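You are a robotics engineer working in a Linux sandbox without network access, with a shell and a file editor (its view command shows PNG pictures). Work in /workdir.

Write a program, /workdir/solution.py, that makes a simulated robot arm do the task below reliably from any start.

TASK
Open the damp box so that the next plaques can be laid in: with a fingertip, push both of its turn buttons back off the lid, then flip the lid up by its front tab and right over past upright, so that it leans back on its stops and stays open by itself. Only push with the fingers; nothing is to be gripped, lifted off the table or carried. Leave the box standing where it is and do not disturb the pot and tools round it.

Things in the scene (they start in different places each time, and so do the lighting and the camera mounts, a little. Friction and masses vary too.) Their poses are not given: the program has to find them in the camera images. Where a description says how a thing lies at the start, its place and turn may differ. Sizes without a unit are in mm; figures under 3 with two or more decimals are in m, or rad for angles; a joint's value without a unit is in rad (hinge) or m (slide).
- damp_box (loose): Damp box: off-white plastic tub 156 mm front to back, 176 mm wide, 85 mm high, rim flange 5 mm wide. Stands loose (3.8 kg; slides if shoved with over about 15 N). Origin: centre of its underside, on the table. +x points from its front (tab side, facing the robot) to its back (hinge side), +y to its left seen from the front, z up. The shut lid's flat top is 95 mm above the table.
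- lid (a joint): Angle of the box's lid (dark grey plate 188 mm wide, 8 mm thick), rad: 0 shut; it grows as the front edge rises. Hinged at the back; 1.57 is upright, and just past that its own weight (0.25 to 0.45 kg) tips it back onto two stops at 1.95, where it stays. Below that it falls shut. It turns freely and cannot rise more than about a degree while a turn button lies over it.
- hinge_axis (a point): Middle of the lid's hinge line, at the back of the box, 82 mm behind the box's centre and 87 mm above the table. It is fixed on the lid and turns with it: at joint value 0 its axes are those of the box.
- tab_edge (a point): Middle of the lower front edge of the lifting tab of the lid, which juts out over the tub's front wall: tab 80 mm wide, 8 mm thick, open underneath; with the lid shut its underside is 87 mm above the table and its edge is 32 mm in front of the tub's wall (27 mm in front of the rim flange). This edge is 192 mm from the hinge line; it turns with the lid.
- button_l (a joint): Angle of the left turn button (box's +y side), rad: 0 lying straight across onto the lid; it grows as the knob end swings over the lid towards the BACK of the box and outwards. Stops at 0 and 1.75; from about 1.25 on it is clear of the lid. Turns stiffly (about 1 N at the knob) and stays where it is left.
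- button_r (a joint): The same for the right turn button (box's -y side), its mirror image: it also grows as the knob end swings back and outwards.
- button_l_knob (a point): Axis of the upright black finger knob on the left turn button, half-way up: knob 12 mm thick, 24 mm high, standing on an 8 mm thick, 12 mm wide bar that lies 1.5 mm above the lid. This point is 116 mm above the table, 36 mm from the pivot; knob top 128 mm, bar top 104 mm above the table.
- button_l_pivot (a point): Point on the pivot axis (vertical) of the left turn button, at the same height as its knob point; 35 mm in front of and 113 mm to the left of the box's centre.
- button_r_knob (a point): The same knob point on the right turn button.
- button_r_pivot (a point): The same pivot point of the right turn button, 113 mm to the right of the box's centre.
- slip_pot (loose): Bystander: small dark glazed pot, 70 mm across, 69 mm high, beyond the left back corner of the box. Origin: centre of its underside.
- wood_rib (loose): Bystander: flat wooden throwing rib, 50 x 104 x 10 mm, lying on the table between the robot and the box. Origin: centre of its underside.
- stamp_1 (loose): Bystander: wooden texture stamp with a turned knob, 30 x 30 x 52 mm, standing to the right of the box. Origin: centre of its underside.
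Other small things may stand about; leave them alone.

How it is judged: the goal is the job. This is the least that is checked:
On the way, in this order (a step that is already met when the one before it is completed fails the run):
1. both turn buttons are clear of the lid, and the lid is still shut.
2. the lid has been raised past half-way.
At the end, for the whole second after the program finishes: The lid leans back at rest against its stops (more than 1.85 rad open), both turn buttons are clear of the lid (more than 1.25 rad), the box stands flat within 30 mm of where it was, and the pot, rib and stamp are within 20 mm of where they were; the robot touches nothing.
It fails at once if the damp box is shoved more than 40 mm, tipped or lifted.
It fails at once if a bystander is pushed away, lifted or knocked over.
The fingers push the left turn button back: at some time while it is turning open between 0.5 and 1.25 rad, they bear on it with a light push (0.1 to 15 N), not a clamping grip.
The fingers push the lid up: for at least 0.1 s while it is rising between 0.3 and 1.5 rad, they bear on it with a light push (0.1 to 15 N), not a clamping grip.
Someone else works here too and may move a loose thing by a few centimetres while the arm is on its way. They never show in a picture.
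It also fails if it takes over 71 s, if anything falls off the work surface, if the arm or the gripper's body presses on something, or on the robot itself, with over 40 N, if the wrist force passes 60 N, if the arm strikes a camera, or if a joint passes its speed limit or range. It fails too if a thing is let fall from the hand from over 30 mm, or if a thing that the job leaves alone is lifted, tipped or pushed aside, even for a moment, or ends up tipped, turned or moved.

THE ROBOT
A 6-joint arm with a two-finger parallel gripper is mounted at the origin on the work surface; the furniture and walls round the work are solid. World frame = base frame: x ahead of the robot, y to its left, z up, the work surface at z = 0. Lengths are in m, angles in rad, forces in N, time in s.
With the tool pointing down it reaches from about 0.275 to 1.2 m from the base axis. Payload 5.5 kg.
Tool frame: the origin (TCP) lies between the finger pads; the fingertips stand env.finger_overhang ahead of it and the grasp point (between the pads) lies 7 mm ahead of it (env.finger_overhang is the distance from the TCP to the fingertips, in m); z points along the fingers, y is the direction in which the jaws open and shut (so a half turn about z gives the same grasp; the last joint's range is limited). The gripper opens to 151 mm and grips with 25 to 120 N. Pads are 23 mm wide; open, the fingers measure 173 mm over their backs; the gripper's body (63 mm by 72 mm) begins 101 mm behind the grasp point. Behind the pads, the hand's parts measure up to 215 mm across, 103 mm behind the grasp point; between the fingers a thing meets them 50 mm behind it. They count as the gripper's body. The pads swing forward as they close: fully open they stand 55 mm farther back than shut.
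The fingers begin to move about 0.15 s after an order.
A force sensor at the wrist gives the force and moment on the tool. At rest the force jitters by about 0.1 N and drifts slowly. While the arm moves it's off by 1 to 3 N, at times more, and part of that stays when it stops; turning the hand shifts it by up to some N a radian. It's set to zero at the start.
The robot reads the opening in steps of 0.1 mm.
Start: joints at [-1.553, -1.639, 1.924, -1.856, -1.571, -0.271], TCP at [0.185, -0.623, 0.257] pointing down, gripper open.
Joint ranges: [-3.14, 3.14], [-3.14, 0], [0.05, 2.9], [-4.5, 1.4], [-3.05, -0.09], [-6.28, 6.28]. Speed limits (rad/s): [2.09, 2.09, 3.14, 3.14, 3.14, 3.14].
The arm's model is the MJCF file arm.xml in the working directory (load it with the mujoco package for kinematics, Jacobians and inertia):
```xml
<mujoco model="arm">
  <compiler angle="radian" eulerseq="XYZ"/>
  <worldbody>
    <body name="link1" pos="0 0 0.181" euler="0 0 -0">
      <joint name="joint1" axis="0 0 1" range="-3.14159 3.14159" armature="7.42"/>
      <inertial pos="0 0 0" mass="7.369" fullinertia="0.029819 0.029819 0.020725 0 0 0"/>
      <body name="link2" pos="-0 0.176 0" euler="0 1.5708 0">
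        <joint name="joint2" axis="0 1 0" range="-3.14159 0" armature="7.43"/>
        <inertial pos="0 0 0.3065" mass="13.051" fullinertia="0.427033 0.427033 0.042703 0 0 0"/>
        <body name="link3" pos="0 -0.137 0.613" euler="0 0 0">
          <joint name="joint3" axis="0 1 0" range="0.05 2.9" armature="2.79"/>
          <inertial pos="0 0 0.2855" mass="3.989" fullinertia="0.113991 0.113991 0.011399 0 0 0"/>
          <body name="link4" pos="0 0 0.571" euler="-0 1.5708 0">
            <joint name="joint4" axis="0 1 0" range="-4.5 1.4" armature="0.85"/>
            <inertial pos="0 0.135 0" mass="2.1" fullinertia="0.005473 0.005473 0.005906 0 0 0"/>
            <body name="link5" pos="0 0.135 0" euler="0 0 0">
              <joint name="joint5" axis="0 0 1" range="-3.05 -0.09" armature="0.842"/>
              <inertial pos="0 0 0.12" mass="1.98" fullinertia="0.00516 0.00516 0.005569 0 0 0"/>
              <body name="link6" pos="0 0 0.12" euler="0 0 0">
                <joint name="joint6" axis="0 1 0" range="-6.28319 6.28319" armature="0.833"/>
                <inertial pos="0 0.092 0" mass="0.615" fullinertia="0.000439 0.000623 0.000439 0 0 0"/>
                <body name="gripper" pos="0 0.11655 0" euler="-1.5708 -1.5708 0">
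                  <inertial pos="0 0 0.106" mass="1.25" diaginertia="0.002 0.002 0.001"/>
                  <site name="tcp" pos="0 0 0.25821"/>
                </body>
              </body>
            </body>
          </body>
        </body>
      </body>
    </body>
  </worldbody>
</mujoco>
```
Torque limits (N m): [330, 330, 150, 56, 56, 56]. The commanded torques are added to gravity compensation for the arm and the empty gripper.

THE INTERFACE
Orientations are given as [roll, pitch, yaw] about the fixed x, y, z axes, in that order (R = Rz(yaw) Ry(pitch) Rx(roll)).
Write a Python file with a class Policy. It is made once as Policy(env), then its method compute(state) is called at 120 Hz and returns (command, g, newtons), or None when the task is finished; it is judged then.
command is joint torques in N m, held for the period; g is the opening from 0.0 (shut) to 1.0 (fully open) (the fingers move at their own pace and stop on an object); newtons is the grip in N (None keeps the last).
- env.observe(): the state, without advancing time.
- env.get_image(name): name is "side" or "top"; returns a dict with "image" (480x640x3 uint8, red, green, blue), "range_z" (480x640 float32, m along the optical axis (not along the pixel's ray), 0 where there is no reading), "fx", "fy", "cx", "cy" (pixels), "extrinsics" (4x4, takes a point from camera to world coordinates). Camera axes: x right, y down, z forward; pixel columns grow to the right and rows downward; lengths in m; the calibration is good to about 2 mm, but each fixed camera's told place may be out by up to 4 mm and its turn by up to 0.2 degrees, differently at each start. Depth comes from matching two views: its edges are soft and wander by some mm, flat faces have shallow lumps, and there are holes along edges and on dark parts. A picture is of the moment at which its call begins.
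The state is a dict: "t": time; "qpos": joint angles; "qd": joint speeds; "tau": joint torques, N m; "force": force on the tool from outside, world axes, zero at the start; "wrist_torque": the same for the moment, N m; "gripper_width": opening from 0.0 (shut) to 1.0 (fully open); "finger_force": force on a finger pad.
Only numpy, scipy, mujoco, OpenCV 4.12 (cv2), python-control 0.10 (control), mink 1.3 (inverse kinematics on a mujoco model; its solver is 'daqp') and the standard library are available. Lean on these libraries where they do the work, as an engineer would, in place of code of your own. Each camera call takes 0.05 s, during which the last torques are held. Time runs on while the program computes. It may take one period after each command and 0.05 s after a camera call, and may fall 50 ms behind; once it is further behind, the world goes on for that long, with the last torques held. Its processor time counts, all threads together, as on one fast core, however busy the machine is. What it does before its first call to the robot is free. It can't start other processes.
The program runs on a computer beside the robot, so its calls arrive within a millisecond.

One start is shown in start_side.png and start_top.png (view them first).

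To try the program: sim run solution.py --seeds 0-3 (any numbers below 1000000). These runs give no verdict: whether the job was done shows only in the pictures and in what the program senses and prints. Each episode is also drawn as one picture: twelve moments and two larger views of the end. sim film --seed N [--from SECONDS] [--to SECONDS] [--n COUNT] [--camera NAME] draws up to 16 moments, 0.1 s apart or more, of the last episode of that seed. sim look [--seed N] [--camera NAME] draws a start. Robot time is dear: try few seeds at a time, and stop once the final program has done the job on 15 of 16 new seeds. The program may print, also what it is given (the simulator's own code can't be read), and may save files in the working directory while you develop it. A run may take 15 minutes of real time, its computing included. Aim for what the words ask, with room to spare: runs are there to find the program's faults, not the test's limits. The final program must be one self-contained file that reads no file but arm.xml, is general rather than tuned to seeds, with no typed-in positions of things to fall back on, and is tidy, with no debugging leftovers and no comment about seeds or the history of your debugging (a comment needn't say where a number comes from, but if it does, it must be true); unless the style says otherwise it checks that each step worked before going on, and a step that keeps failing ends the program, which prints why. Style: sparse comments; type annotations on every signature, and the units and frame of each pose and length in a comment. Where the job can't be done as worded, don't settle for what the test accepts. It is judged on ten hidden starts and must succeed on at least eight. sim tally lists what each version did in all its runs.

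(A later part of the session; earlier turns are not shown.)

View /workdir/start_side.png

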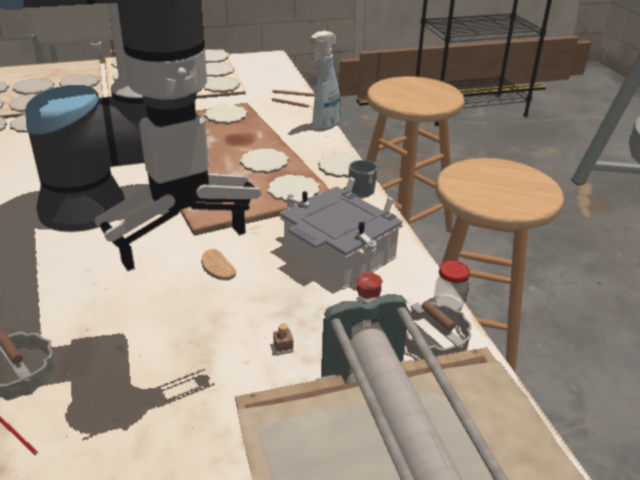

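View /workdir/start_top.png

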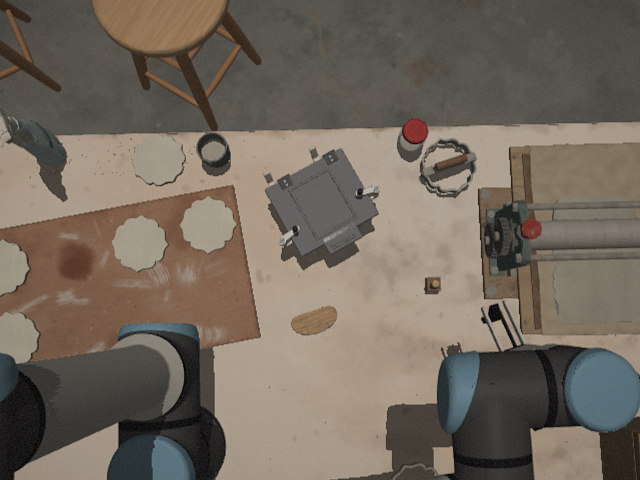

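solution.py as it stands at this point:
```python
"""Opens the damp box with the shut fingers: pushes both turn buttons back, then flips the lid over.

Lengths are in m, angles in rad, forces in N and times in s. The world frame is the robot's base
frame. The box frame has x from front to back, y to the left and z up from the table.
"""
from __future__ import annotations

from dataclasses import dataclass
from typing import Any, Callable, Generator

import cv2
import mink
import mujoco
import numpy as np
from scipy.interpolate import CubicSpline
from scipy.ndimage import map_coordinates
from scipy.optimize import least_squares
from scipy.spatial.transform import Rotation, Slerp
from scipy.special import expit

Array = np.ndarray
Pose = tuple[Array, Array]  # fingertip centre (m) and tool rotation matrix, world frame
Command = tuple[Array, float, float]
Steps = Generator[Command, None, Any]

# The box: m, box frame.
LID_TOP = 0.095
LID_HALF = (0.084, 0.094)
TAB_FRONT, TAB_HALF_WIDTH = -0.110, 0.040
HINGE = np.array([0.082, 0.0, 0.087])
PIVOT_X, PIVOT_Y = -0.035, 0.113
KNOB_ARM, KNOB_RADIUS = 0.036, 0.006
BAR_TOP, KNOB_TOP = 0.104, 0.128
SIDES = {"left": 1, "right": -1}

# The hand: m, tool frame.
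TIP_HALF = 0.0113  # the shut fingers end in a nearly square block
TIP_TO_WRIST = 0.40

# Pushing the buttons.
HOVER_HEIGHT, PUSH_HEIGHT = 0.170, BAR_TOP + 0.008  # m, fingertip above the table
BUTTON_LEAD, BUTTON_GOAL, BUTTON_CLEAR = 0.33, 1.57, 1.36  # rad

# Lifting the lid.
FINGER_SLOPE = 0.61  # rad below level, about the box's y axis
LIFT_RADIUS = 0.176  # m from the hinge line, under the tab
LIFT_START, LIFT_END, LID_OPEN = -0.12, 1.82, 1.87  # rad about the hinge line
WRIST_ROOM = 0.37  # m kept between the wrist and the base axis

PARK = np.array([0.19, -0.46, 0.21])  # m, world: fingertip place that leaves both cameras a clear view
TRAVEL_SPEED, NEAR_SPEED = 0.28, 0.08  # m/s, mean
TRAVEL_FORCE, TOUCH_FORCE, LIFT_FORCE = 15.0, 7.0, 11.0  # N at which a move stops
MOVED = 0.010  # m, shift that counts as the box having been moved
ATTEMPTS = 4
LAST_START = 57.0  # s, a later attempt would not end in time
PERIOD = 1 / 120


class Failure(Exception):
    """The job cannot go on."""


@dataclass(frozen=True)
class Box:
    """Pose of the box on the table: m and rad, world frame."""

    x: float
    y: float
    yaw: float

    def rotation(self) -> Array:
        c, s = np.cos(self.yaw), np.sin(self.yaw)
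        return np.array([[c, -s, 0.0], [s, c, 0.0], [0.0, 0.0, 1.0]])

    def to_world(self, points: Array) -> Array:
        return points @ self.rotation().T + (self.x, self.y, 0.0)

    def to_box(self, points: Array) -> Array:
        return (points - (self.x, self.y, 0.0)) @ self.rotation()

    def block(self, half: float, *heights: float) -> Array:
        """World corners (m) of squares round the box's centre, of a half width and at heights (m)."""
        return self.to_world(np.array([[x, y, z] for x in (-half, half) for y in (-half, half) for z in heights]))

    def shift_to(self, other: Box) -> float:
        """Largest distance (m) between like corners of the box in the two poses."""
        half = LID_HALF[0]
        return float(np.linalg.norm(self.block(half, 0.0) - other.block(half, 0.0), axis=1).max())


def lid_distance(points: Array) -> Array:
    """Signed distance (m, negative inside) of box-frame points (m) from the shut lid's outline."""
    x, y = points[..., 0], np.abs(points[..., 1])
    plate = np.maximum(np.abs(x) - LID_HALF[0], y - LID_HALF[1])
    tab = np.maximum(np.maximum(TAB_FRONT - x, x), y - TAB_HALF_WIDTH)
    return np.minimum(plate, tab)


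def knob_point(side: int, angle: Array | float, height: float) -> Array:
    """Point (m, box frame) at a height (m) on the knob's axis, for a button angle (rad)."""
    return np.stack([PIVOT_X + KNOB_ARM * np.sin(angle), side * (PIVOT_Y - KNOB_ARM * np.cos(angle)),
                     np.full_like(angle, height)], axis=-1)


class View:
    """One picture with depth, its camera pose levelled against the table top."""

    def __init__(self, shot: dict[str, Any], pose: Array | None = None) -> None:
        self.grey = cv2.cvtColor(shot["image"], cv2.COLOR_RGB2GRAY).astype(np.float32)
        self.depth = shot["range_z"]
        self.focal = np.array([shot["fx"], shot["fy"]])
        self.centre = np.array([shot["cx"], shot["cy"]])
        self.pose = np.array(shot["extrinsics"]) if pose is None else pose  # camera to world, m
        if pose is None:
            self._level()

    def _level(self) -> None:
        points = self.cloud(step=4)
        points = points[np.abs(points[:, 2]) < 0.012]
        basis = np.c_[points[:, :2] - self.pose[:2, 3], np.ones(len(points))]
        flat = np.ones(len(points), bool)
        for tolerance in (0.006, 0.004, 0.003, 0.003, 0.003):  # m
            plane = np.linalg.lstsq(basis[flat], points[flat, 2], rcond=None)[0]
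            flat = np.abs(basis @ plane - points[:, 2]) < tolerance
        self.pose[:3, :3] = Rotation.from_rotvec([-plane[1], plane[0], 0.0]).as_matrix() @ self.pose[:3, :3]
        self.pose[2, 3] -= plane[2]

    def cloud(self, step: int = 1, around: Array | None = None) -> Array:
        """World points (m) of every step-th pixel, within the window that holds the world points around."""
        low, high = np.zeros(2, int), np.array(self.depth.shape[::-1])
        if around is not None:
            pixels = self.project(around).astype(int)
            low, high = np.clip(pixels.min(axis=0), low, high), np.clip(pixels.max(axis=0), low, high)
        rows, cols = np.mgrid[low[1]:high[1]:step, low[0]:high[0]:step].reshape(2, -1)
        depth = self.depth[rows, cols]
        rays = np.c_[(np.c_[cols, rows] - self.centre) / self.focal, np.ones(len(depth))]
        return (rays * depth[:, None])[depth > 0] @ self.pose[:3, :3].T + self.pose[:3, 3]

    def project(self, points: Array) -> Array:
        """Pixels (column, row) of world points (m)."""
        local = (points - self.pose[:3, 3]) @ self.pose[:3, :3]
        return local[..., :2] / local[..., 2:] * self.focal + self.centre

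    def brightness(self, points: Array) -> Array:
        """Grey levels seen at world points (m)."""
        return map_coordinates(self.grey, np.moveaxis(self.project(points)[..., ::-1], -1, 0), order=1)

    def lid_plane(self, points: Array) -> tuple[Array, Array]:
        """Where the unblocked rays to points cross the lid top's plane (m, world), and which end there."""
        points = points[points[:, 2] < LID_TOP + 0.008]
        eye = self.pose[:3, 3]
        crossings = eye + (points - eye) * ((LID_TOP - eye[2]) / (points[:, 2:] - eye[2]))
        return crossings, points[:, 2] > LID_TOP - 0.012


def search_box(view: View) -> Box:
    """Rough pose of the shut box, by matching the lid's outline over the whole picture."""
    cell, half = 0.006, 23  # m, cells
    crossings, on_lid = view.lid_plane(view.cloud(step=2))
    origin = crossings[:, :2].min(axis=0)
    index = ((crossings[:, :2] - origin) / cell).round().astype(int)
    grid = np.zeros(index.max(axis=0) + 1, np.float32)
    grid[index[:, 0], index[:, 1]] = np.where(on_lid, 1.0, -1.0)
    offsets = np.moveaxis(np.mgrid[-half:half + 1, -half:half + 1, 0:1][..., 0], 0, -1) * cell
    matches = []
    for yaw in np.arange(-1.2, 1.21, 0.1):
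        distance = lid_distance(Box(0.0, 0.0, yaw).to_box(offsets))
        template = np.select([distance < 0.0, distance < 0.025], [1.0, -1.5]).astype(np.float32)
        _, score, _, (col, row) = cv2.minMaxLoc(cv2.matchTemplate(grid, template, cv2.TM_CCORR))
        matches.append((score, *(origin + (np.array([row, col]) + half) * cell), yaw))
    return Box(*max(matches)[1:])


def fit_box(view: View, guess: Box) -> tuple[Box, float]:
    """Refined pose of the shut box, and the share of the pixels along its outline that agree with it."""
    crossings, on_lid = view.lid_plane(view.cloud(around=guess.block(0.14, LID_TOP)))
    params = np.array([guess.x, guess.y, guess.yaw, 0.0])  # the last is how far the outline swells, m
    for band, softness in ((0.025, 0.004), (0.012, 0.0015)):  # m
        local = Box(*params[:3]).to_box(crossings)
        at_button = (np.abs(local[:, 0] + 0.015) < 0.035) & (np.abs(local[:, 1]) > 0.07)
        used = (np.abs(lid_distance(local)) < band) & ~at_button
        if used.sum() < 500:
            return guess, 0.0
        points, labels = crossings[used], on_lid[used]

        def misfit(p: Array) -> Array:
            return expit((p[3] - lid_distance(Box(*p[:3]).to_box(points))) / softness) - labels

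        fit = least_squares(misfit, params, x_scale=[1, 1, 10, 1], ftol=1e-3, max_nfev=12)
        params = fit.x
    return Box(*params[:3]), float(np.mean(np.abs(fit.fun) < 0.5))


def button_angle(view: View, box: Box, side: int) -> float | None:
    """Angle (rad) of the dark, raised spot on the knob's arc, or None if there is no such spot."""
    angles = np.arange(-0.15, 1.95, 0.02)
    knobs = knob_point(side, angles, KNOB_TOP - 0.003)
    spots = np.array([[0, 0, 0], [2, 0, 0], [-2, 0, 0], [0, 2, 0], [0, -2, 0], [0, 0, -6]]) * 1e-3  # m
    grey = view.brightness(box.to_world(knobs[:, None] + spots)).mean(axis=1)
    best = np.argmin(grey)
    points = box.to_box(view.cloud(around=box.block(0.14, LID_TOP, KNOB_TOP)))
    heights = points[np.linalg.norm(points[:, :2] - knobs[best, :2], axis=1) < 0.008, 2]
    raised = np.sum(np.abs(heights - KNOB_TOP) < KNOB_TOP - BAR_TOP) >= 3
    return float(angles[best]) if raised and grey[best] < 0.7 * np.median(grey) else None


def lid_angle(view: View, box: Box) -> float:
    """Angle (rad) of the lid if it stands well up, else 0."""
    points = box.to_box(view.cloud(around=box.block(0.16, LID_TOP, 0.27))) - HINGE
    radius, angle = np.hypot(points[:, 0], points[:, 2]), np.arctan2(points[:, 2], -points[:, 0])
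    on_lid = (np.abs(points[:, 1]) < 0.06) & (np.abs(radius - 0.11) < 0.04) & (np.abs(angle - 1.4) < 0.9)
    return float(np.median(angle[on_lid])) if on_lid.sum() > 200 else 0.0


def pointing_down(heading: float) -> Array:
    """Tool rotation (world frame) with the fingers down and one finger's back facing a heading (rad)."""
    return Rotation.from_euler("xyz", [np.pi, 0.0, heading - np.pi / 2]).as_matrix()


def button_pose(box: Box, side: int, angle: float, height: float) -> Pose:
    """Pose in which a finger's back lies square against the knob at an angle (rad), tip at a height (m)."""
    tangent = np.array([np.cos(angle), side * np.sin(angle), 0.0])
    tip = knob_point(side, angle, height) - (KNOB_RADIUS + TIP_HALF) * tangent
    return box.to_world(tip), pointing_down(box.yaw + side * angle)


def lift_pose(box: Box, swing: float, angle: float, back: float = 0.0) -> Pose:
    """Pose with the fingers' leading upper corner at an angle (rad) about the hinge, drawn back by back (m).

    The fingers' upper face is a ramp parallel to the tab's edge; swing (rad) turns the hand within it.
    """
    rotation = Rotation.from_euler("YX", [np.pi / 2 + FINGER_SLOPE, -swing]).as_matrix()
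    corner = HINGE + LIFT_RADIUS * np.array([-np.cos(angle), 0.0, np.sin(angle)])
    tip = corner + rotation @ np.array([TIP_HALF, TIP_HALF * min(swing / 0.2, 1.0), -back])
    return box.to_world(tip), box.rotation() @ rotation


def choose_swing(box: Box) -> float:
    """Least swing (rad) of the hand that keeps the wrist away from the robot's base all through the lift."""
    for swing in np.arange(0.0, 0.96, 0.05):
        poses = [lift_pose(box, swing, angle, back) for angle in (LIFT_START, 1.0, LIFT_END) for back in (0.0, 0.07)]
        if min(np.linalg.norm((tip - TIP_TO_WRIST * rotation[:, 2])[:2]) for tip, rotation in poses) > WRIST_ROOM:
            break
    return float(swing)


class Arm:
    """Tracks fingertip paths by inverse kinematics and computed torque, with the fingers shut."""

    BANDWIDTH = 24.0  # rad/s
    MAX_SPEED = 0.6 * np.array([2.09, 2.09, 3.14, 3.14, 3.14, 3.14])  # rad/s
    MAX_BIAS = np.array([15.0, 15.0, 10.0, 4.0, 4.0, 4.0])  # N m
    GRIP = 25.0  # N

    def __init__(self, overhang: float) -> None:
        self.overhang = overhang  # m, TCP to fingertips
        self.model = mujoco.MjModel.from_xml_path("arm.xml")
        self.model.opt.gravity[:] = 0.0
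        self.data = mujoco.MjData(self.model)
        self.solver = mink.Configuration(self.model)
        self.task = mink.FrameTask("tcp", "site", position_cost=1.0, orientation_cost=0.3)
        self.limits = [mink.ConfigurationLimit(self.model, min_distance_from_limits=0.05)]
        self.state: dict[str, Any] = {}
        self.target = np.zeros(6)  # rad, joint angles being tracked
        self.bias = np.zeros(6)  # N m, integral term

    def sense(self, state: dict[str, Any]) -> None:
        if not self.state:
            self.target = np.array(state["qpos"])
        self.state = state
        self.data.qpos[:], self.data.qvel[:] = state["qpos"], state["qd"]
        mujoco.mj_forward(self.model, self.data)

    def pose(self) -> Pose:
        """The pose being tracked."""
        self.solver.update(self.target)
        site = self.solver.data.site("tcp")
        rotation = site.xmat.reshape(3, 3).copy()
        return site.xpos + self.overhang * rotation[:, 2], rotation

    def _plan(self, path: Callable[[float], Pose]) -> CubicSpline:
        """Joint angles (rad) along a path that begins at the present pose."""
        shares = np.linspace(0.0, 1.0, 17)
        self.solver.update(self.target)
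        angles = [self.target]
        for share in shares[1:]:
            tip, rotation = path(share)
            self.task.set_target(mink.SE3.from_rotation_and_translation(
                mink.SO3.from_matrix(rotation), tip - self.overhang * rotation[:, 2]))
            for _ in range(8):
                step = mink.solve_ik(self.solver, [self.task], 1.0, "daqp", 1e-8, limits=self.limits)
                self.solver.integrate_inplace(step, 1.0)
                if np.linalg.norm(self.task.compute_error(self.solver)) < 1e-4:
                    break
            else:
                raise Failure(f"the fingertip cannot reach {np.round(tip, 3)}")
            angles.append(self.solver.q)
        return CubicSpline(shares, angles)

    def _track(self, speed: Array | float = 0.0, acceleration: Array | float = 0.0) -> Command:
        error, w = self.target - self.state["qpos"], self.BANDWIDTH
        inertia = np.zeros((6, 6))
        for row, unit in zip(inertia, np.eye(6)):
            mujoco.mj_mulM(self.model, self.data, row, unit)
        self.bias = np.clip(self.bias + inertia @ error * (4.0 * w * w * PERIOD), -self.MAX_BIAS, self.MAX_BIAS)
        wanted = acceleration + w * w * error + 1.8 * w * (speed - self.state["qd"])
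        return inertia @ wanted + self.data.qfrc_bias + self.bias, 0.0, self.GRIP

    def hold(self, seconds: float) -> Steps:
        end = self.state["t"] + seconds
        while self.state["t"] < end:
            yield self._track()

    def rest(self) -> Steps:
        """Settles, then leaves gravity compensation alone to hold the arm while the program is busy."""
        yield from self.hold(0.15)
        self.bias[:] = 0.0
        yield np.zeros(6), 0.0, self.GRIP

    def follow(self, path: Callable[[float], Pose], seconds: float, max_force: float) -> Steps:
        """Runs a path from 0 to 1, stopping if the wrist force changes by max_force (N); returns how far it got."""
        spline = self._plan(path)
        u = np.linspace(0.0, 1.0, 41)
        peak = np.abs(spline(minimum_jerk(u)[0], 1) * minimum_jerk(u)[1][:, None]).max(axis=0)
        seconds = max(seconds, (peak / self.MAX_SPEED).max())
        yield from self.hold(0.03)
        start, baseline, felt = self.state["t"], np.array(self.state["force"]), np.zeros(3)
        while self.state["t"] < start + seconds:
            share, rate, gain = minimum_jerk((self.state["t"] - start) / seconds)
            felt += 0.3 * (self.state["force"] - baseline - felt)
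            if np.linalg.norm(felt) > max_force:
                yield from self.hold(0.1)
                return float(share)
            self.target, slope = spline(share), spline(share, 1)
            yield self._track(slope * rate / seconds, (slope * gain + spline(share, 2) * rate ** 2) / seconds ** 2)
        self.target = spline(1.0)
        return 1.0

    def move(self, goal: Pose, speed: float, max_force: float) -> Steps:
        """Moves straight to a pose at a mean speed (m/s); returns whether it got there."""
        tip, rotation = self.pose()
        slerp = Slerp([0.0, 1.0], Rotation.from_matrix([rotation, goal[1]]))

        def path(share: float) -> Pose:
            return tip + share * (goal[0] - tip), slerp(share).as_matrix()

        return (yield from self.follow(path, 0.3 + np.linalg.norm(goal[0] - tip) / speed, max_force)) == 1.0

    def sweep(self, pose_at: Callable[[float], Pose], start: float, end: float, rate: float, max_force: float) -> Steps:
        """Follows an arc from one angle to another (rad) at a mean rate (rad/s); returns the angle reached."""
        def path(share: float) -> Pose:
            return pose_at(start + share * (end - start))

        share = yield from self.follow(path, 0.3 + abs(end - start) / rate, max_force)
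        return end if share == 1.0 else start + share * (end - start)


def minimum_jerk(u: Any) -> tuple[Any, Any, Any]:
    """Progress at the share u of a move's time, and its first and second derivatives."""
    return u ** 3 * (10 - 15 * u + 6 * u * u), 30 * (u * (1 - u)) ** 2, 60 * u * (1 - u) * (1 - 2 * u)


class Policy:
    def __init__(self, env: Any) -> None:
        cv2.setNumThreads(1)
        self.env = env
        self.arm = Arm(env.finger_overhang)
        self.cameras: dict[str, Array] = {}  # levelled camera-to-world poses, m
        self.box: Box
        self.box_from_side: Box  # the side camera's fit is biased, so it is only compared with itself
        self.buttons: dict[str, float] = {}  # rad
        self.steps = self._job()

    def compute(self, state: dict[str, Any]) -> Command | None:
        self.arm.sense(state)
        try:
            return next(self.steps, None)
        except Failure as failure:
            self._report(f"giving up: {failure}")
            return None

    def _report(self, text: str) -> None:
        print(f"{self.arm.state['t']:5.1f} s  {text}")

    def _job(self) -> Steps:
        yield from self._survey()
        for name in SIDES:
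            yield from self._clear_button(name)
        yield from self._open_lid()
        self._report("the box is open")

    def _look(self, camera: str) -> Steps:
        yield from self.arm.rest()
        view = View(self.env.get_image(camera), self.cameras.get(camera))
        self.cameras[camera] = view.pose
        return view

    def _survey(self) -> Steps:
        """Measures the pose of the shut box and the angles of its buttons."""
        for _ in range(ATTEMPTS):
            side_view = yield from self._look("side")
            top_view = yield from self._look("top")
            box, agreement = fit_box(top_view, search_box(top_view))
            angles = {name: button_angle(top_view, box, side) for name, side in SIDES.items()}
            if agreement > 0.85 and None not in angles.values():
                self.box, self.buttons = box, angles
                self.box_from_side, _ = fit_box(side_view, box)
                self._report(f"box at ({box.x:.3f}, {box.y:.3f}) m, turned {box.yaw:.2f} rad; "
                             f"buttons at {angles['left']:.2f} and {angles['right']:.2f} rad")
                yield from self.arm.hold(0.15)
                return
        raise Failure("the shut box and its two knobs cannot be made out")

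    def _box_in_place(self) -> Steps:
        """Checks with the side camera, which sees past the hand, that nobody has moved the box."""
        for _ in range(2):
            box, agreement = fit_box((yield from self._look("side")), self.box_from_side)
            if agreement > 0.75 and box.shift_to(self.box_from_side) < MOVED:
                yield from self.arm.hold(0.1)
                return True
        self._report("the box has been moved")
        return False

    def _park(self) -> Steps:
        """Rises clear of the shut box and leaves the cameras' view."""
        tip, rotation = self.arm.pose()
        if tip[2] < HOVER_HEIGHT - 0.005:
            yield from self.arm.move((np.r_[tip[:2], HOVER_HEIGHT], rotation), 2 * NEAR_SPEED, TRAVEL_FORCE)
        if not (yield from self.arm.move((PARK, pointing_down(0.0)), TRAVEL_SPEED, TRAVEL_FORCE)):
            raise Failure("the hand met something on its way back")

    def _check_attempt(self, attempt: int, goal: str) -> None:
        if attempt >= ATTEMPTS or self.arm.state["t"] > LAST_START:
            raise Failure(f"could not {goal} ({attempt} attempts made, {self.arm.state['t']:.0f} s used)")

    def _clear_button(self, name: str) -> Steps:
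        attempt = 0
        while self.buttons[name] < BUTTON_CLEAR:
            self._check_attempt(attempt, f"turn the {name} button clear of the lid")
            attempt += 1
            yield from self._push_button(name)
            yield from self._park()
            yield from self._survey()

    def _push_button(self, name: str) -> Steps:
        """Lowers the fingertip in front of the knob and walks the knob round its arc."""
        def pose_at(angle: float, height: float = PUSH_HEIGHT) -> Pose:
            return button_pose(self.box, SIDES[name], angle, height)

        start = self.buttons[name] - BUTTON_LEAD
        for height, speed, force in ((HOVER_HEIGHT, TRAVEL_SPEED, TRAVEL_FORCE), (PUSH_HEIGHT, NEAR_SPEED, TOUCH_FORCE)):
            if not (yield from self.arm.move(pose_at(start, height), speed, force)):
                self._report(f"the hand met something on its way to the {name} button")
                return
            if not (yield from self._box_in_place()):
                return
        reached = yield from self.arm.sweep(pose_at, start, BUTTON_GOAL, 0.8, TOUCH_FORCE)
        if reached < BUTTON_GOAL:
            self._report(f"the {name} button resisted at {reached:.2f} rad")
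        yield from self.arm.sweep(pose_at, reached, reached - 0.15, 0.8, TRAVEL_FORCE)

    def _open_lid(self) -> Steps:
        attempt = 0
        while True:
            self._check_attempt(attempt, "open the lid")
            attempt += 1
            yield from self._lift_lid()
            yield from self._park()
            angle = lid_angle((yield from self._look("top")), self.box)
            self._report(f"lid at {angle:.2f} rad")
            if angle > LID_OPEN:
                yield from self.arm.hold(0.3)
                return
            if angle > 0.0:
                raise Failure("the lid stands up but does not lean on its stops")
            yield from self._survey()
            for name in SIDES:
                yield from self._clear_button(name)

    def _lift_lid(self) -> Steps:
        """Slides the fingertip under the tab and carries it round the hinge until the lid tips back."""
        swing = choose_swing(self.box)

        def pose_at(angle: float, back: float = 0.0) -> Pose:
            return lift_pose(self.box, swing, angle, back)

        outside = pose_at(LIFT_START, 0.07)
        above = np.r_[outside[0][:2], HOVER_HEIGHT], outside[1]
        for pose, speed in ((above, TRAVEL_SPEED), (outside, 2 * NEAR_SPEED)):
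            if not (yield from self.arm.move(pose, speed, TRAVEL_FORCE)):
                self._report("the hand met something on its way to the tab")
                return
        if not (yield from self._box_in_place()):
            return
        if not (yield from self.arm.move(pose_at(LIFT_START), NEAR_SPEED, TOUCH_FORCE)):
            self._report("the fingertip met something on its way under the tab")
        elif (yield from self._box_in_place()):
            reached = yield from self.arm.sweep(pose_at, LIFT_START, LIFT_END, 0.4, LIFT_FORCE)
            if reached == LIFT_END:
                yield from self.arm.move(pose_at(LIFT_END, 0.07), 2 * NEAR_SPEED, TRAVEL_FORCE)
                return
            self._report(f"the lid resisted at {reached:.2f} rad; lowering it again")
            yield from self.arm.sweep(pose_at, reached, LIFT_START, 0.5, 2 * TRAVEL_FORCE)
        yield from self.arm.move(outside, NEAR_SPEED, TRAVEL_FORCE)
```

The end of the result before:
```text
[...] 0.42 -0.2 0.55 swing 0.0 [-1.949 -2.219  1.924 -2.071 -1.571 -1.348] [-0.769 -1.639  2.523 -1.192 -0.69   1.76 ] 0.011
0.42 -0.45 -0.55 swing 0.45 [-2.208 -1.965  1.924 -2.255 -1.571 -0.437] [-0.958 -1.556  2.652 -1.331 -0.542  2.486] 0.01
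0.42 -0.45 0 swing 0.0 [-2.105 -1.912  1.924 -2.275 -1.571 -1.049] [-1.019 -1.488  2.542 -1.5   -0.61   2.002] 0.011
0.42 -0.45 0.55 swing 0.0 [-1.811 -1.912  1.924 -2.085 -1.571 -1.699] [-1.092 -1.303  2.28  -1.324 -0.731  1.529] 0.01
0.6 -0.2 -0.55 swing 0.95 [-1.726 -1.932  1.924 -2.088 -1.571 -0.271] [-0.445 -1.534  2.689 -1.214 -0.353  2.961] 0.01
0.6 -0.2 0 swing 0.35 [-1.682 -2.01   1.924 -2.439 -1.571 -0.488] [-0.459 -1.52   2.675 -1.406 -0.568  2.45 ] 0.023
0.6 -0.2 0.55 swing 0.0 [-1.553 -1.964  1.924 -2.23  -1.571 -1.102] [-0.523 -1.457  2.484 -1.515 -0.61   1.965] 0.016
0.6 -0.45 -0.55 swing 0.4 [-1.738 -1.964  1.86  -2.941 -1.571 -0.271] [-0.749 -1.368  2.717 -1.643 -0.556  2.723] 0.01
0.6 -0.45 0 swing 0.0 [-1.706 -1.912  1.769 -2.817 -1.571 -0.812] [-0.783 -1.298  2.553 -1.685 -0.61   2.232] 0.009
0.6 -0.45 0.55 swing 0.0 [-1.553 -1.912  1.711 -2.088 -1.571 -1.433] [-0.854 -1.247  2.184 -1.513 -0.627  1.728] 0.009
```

```bash
cd /workdir; cat > dbg_tail.py <<'E'

import pickle, os
_P=Policy; _fit=fit_box; _follow=Arm.follow
SH=[]
def fit_box(v,g):
    b,a=_fit(v,g); print(f'        fit agree {a:.2f} shift {b.shift_to(g)*1e3:.1f}'); return b,a
def follow(self,path,seconds,max_force):
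    t0=self.state['t'];f0=np.array(self.state['force']);F=[];E=[];g=_follow(self,path,seconds,max_force)
    try:
        while True:
            c=next(g);F.append(self.state['force']-f0);E.append(abs(self.target-self.state['qpos']).max());yield c
    except StopIteration as e:
        F=np.array(F);S=np.array([np.convolve(F[:,i],np.ones(5)/5,'valid') for i in range(3)]).T
        print(f"        move {t0:.1f}-{self.state['t']:.1f} peak {np.linalg.norm(S,axis=1).max():.1f}/{max_force} err {max(E)*1e3:.1f} -> {e.value:.2f}")
        return e.value
Arm.follow=follow
class Env:
    def __init__(s,e): s.e=e;s.finger_overhang=e.finger_overhang
    def get_image(s,n):
        r=s.e.get_image(n);SH.append((n,r));return r
class Policy(_P):
    def __init__(s,env): super().__init__(Env(env));s.L=[]
    def compute(s,st):
        r=super().compute(st);s.L.append(np.r_[st['t'],st['force'],st['qpos']])
        if r is None: pickle.dump((SH,np.array(s.L),s.box),open(f'/workdir/data/r_{s.box.x:.2f}_{s.box.y:.2f}.pkl','wb'))
        return r
E
cat solution.py dbg_tail.py > dbg.py; sim run dbg.py --seeds 2-3
```

```text
seed 2: ran (32.79 s)
  peaks (forces smoothed over 0.04 s; joint_speed as a share of its limit): {'wrist_N': 2.62, 'joint_speed': 0.6}
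  printed:
            fit agree 0.94 shift 4.6
            fit agree 0.90 shift 6.0
      0.3 s  box at (0.530, -0.339) m, turned -0.27 rad; buttons at 0.15 and 0.19 rad
            move 0.5-2.6 peak 2.6/15.0 err 0.4 -> 1.00
            fit agree 0.89 shift 1.0
            move 2.8-3.9 peak 1.0/7.0 err 0.1 -> 1.00
            fit agree 0.91 shift 2.0
            move 4.1-6.7 peak 2.1/7.0 err 0.7 -> 1.00
            move 6.7-7.2 peak 2.0/15.0 err 0.7 -> 1.00
            move 7.2-7.9 peak 2.0/15.0 err 0.2 -> 1.00
            move 7.9-9.7 peak 2.2/15.0 err 0.2 -> 1.00
            fit agree 0.93 shift 4.8
            fit agree 0.89 shift 6.0
     10.0 s  box at (0.530, -0.340) m, turned -0.28 rad; buttons at 1.55 and 0.19 rad
            move 10.2-11.5 peak 2.2/15.0 err 0.3 -> 1.00
            fit agree 0.88 shift 5.1
            move 11.8-12.8 peak 1.0/7.0 err 0.1 -> 1.00
            fit agree 0.87 shift 4.0
            move 13.1-15.6 peak 2.9/7.0 err 0.6 -> 1.00
            move 15.6-16.1 peak 1.7/15.0 err 0.6 -> 1.00
            move 16.1-16.8 peak 1.6/15.0 err 0.2 -> 1.00
            move 16.8-19.1 peak 1.9/15.0 err 0.5 -> 1.00
            fit agree 0.94 shift 5.4
            fit agree 0.90 shift 4.5
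     19.4 s  box at (0.530, -0.341) m, turned -0.28 rad; buttons at 1.47 and 1.63 rad
            move 19.6-20.7 peak 3.5/15.0 err 0.6 -> 1.00
            move 20.7-21.5 peak 1.9/15.0 err 0.5 -> 1.00
            fit agree 0.86 shift 1.4
            move 21.8-23.0 peak 1.2/7.0 err 0.2 -> 1.00
            fit agree 0.90 shift 1.6
            move 23.3-28.4 peak 2.7/11.0 err 0.6 -> 1.00
            move 28.4-29.2 peak 2.1/15.0 err 0.3 -> 1.00
            move 29.2-31.0 peak 2.2/15.0 err 0.6 -> 1.00
     31.2 s  lid at 1.93 rad
     31.5 s  the box is open
seed 3: ran (31.13 s)
  peaks (forces smoothed over 0.04 s; joint_speed as a share of its limit): {'wrist_N': 4.19, 'joint_speed': 0.6}
  printed:
            fit agree 0.95 shift 6.2
            fit agree 0.89 shift 10.6
      0.3 s  box at (0.457, -0.417) m, turned 0.03 rad; buttons at -0.07 and 0.03 rad
            move 0.5-2.1 peak 2.0/15.0 err 0.4 -> 1.00
            fit agree 0.89 shift 2.4
            move 2.4-3.4 peak 1.0/7.0 err 0.1 -> 1.00
            fit agree 0.90 shift 1.0
            move 3.7-6.5 peak 2.3/7.0 err 0.6 -> 1.00
            move 6.5-7.0 peak 2.0/15.0 err 0.6 -> 1.00
            move 7.0-7.7 peak 1.9/15.0 err 0.2 -> 1.00
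            move 7.7-9.1 peak 2.2/15.0 err 0.4 -> 1.00
            fit agree 0.95 shift 6.6
            fit agree 0.89 shift 10.4
      9.4 s  box at (0.457, -0.417) m, turned 0.04 rad; buttons at 1.47 and 0.03 rad
            move 9.6-10.7 peak 2.3/15.0 err 0.3 -> 1.00
            fit agree 0.89 shift 1.5
            move 10.9-12.0 peak 1.0/7.0 err 0.1 -> 1.00
            fit agree 0.89 shift 2.4
            move 12.3-14.9 peak 3.1/7.0 err 0.9 -> 1.00
            move 14.9-15.5 peak 1.9/15.0 err 0.6 -> 1.00
            move 15.5-16.2 peak 1.6/15.0 err 0.2 -> 1.00
            move 16.2-18.0 peak 1.8/15.0 err 0.5 -> 1.00
            fit agree 0.95 shift 6.8
            fit agree 0.89 shift 12.0
     18.3 s  box at (0.457, -0.416) m, turned 0.04 rad; buttons at 1.45 and 1.43 rad
            move 18.5-19.3 peak 4.3/15.0 err 0.7 -> 1.00
            move 19.3-20.1 peak 1.5/15.0 err 0.7 -> 1.00
            fit agree 0.89 shift 1.9
            move 20.4-21.6 peak 1.1/7.0 err 0.2 -> 1.00
            fit agree 0.89 shift 3.1
            move 21.9-27.0 peak 2.6/11.0 err 0.7 -> 1.00
            move 27.0-27.8 peak 1.7/15.0 err 0.3 -> 1.00
            move 27.8-29.4 peak 2.3/15.0 err 0.6 -> 1.00
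     29.5 s  lid at 1.94 rad
     29.8 s  the box is open
seed 2 drawn, picture: /workdir/pics/film_9_2.png
seed 3 drawn, picture: /workdir/pics/film_9_3.png
2 run
```

View /workdir/pics/film_9_2.png

```bash
cd /workdir; sim film --seed 2 --from 22 --to 29.5 --n 16
```

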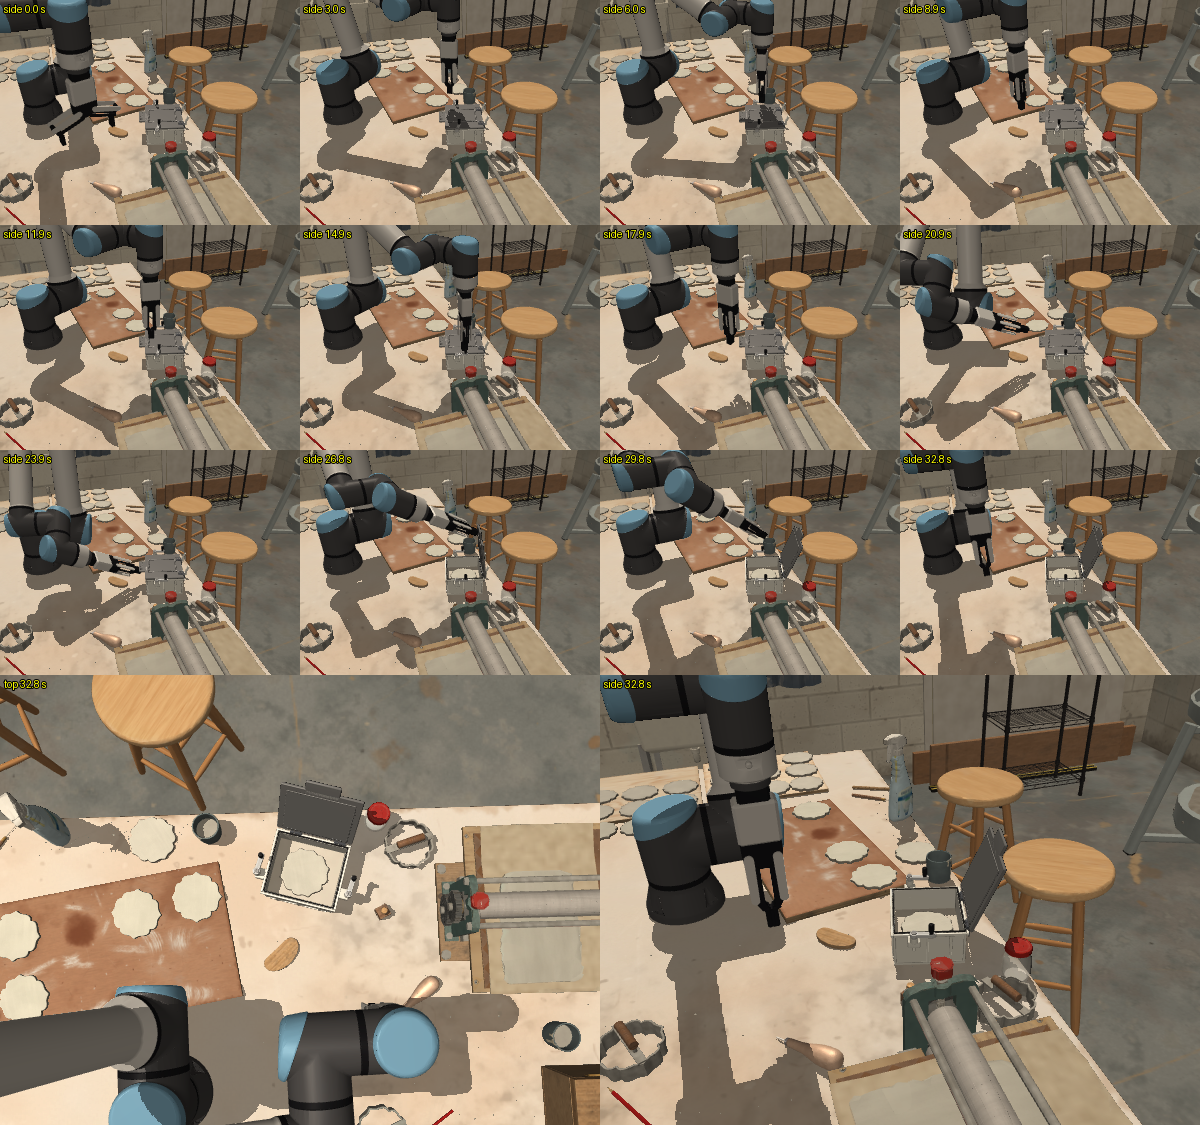

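```text
picture: /workdir/pics/part_0_2.png
```

View /workdir/pics/part_0_2.png

```bash
cd /workdir; cat > t4.py <<'E'
import pickle,glob,sys
from solution import *
import __main__
class U(pickle.Unpickler):
    def find_class(s,m,n): return Box if n=='Box' else super().find_class(m,n)
ims=[]
for f in sorted(glob.glob('data/r_*')):
    SH,L,b=U(open(f,'rb')).load()
    row=[]
    S=[r for n,r in SH if n=='side'];T=[r for n,r in SH if n=='top']
    for c,k in ((S[2],4),(S[5],4),(S[-1],4),(T[-1],3)):
        v=View(c);u=v.project(b.to_world(np.array([-.03,0,.1])));M=np.array([[k,0,300-k*u[0]],[0,k,300-k*u[1]]],float)
        row.append(cv2.warpAffine(c['image'][:,:,::-1].copy(),M,(600,500),flags=cv2.INTER_CUBIC))
    print(f,[button_angle(v,b,s) for s in (1,-1)],lid_angle(v,b),lid_angle(View(T[0]),b))
    ims.append(np.hstack(row))
cv2.imwrite('a.png',np.vstack(ims))
E
ls data; python t4.py
```

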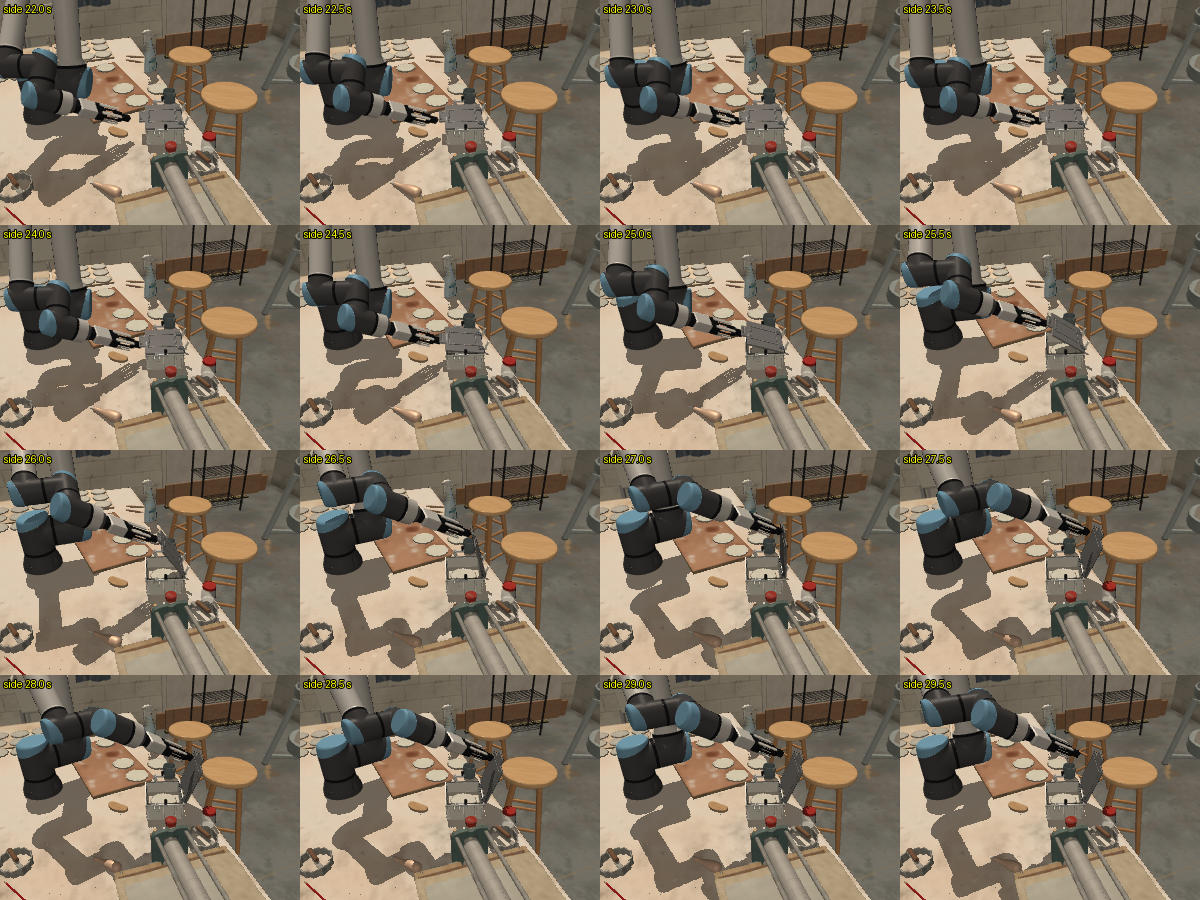

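```text
g.pkl
r_0.46_-0.42.pkl
r_0.53_-0.34.pkl
s0_913.pkl
s1_912.pkl
s2_916.pkl
s3_914.pkl
s4_947.pkl
s5_950.pkl
data/r_0.46_-0.42.pkl [1.4499999999999993, 1.4499999999999993] 1.9355720472945832 0.0
data/r_0.53_-0.34.pkl [1.4499999999999993, 1.5099999999999993] 1.9451415515618267 0.0
```

View /workdir/a.png

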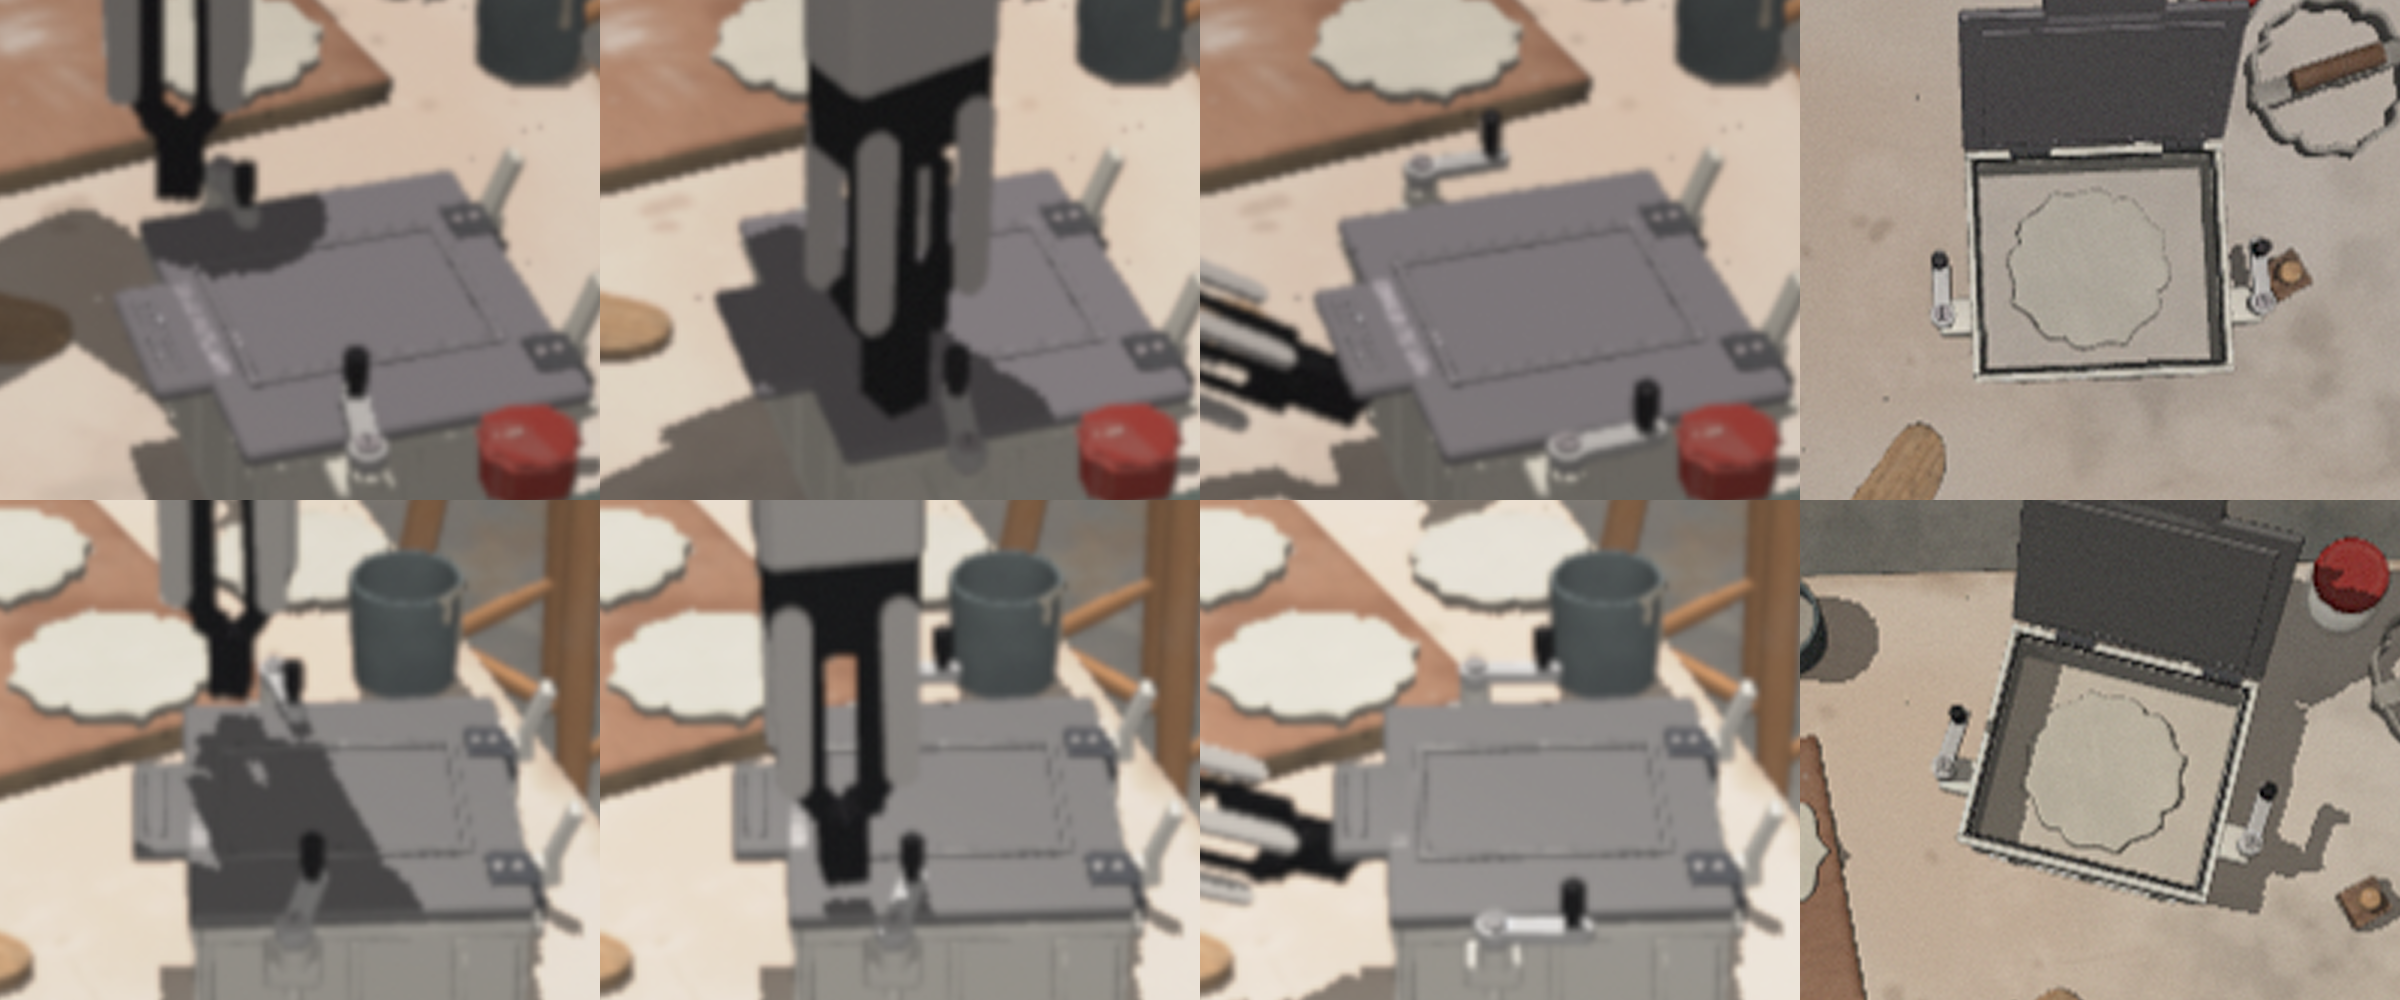

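```bash
cd /workdir; python - <<'E'
s=open('solution.py').read()
def rep(a,b):
    global s
    assert s.count(a)==1,a
    s=s.replace(a,b)
rep("BUTTON_LEAD, BUTTON_GOAL, BUTTON_CLEAR = 0.33, 1.57, 1.36  # rad","""BUTTON_LEAD = 0.33  # rad short of the knob, where the fingertip comes down
BUTTON_GOAL, BUTTON_STOP, BUTTON_CLEAR = 1.63, 1.75, 1.38  # rad""")
rep("""        start = self.buttons[name] - BUTTON_LEAD
""","""        start = self.buttons[name] - BUTTON_LEAD
        fell_short = self.buttons[name] > 1.0
        goal = BUTTON_STOP if fell_short else BUTTON_GOAL
""")
rep("start, BUTTON_GOAL, 0.8, TOUCH_FORCE)\n        if reached < BUTTON_GOAL:","start, goal, 0.8, TOUCH_FORCE)\n        if reached < goal:")
rep("reached - 0.15, 0.8, TRAVEL_FORCE)","reached - 0.15, 0.8, RETREAT_FORCE)")
rep("TRAVEL_FORCE, TOUCH_FORCE, LIFT_FORCE = 15.0, 7.0, 11.0  # N at which a move stops","TOUCH_FORCE, LIFT_FORCE, TRAVEL_FORCE, RETREAT_FORCE = 7.0, 11.0, 15.0, 25.0  # N at which a move stops")
rep("0.5, 2 * TRAVEL_FORCE)","0.5, RETREAT_FORCE)")
rep("move(outside, NEAR_SPEED, TRAVEL_FORCE)","move(outside, NEAR_SPEED, RETREAT_FORCE)")
rep("""        if tip[2] < HOVER_HEIGHT - 0.005:
            yield from self.arm.move((np.r_[tip[:2], HOVER_HEIGHT], rotation), 2 * NEAR_SPEED, TRAVEL_FORCE)
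        if not (yield from self.arm.move((PARK, pointing_down(0.0)), TRAVEL_SPEED, TRAVEL_FORCE)):
            raise Failure("the hand met something on its way back")
""","""        legs = [((PARK, pointing_down(0.0)), TRAVEL_SPEED, TRAVEL_FORCE)]
        if tip[2] < HOVER_HEIGHT - 0.005:
            legs.insert(0, ((np.r_[tip[:2], HOVER_HEIGHT], rotation), 2 * NEAR_SPEED, RETREAT_FORCE))
        for leg in legs:
            if not (yield from self.arm.move(*leg)):
                raise Failure("the hand met something on its way back")
""")
rep("""        u = np.linspace(0.0, 1.0, 41)
        peak = np.abs(spline(minimum_jerk(u)[0], 1) * minimum_jerk(u)[1][:, None]).max(axis=0)
""","""        shares, rates, _ = minimum_jerk(np.linspace(0.0, 1.0, 41))
        peak = np.abs(spline(shares, 1) * rates[:, None]).max(axis=0)
""")
rep("""    def rotation(self) -> Array:
""","""    def rotation(self) -> Array:
""")
rep("""    def to_world(self, points: Array) -> Array:
""","""    def to_world(self, points: Array) -> Array:
        \"\"\"Box-frame points (m) in the world frame.\"\"\"
""")
rep("""    def to_box(self, points: Array) -> Array:
""","""    def to_box(self, points: Array) -> Array:
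        \"\"\"World points (m) in the box frame.\"\"\"
""")
rep("""        outside = pose_at(LIFT_START, 0.07)""","""        outside = pose_at(LIFT_START, STAND_OFF)""")
rep("pose_at(LIFT_END, 0.07)","pose_at(LIFT_END, STAND_OFF)")
rep("""        poses = [lift_pose(box, swing, angle, back) for angle in (LIFT_START, 1.0, LIFT_END) for back in (0.0, 0.07)]""",
"""        poses = [lift_pose(box, swing, angle, back)
                 for angle in (LIFT_START, 1.0, LIFT_END) for back in (0.0, STAND_OFF)]""")
rep("WRIST_ROOM = 0.37","STAND_OFF = 0.07  # m back along the fingers, before and after the lift\nWRIST_ROOM = 0.37")
rep("""        for height, speed, force in ((HOVER_HEIGHT, TRAVEL_SPEED, TRAVEL_FORCE), (PUSH_HEIGHT, NEAR_SPEED, TOUCH_FORCE)):
""","""        legs = (HOVER_HEIGHT, TRAVEL_SPEED, TRAVEL_FORCE), (PUSH_HEIGHT, NEAR_SPEED, TOUCH_FORCE)
        for height, speed, force in legs:
""")
rep('''    points = box.to_box(view.cloud(around=box.block(0.16, LID_TOP, 0.27))) - HINGE
''','''    points = box.to_box(view.cloud(around=box.block(0.16, LID_TOP, 0.27))) - HINGE  # m, box axes
''')
rep('''    crossings, on_lid = view.lid_plane(view.cloud(step=2))
''','''    crossings, on_lid = view.lid_plane(view.cloud(step=2))
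''')
open('solution.py','w').write(s)
E
cat > t5.py <<'E'
import pickle,glob
from solution import *
class U(pickle.Unpickler):
    def find_class(s,m,n): return Box if n=='Box' else super().find_class(m,n)
rng=np.random.default_rng(0);miss={}
for f in sorted(glob.glob('data/r_*')):
    SH,L,b=U(open(f,'rb')).load()
    S=[View(r) for n,r in SH if n=='side'];ref,_=fit_box(S[0],b)
    for v in S[1:]:
      for d in (.015,.02,.03,.05):
        for k in range(6):
            a=rng.uniform(0,6.28);g=Box(ref.x+d*np.cos(a),ref.y+d*np.sin(a),ref.yaw+rng.uniform(-.05,.05))
            r,q=fit_box(v,g);miss.setdefault(d,[]).append(q>.75 and r.shift_to(g)<MOVED)
print({d:(sum(m),len(m)) for d,m in miss.items()})
E
python t5.py; awk 'length>120' solution.py; sim run solution.py --seeds 100-103
```

```text
{0.015: (0, 96), 0.02: (0, 96), 0.03: (0, 96), 0.05: (0, 96)}
seed 100: ran (33.26 s)
  peaks (forces smoothed over 0.04 s; joint_speed as a share of its limit): {'wrist_N': 2.81, 'joint_speed': 0.6}
  printed:
      0.3 s  box at (0.504, -0.318) m, turned -0.67 rad; buttons at 0.29 and 0.11 rad
     10.1 s  box at (0.505, -0.317) m, turned -0.66 rad; buttons at 1.39 and 0.11 rad
     19.9 s  box at (0.505, -0.317) m, turned -0.66 rad; buttons at 1.41 and 1.65 rad
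     31.7 s  lid at 1.94 rad
     32.0 s  the box is open
seed 101: ran (30.47 s)
  peaks (forces smoothed over 0.04 s; joint_speed as a share of its limit): {'wrist_N': 3.91, 'joint_speed': 0.6}
  printed:
      0.3 s  box at (0.429, -0.368) m, turned 0.16 rad; buttons at 0.19 and 0.35 rad
      9.2 s  box at (0.429, -0.368) m, turned 0.14 rad; buttons at 1.71 and 0.33 rad
     17.7 s  box at (0.429, -0.369) m, turned 0.15 rad; buttons at 1.75 and 1.41 rad
     28.9 s  lid at 1.93 rad
     29.2 s  the box is open
seed 102: ran (34.26 s)
  peaks (forces smoothed over 0.04 s; joint_speed as a share of its limit): {'wrist_N': 2.12, 'joint_speed': 0.6}
  printed:
      0.3 s  box at (0.549, -0.274) m, turned -0.37 rad; buttons at 0.15 and 0.05 rad
     10.6 s  box at (0.549, -0.274) m, turned -0.37 rad; buttons at 1.53 and 0.05 rad
     20.5 s  box at (0.549, -0.274) m, turned -0.36 rad; buttons at 1.55 and 1.67 rad
     32.7 s  lid at 1.93 rad
     33.0 s  the box is open
seed 103: ran (31.77 s)
  peaks (forces smoothed over 0.04 s; joint_speed as a share of its limit): {'wrist_N': 3.88, 'joint_speed': 0.6}
  printed:
      0.3 s  box at (0.479, -0.399) m, turned -0.20 rad; buttons at 0.29 and -0.07 rad
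      9.4 s  box at (0.479, -0.399) m, turned -0.20 rad; buttons at 1.63 and -0.09 rad
     18.8 s  box at (0.479, -0.400) m, turned -0.20 rad; buttons at 1.65 and 1.49 rad
     30.2 s  lid at 1.93 rad
     30.5 s  the box is open
seed 100 drawn, picture: /workdir/pics/film_13_100.png
seed 101 drawn, picture: /workdir/pics/film_13_101.png
seed 102 drawn, picture: /workdir/pics/film_13_102.png
seed 103 drawn, picture: /workdir/pics/film_13_103.png
4 run
```

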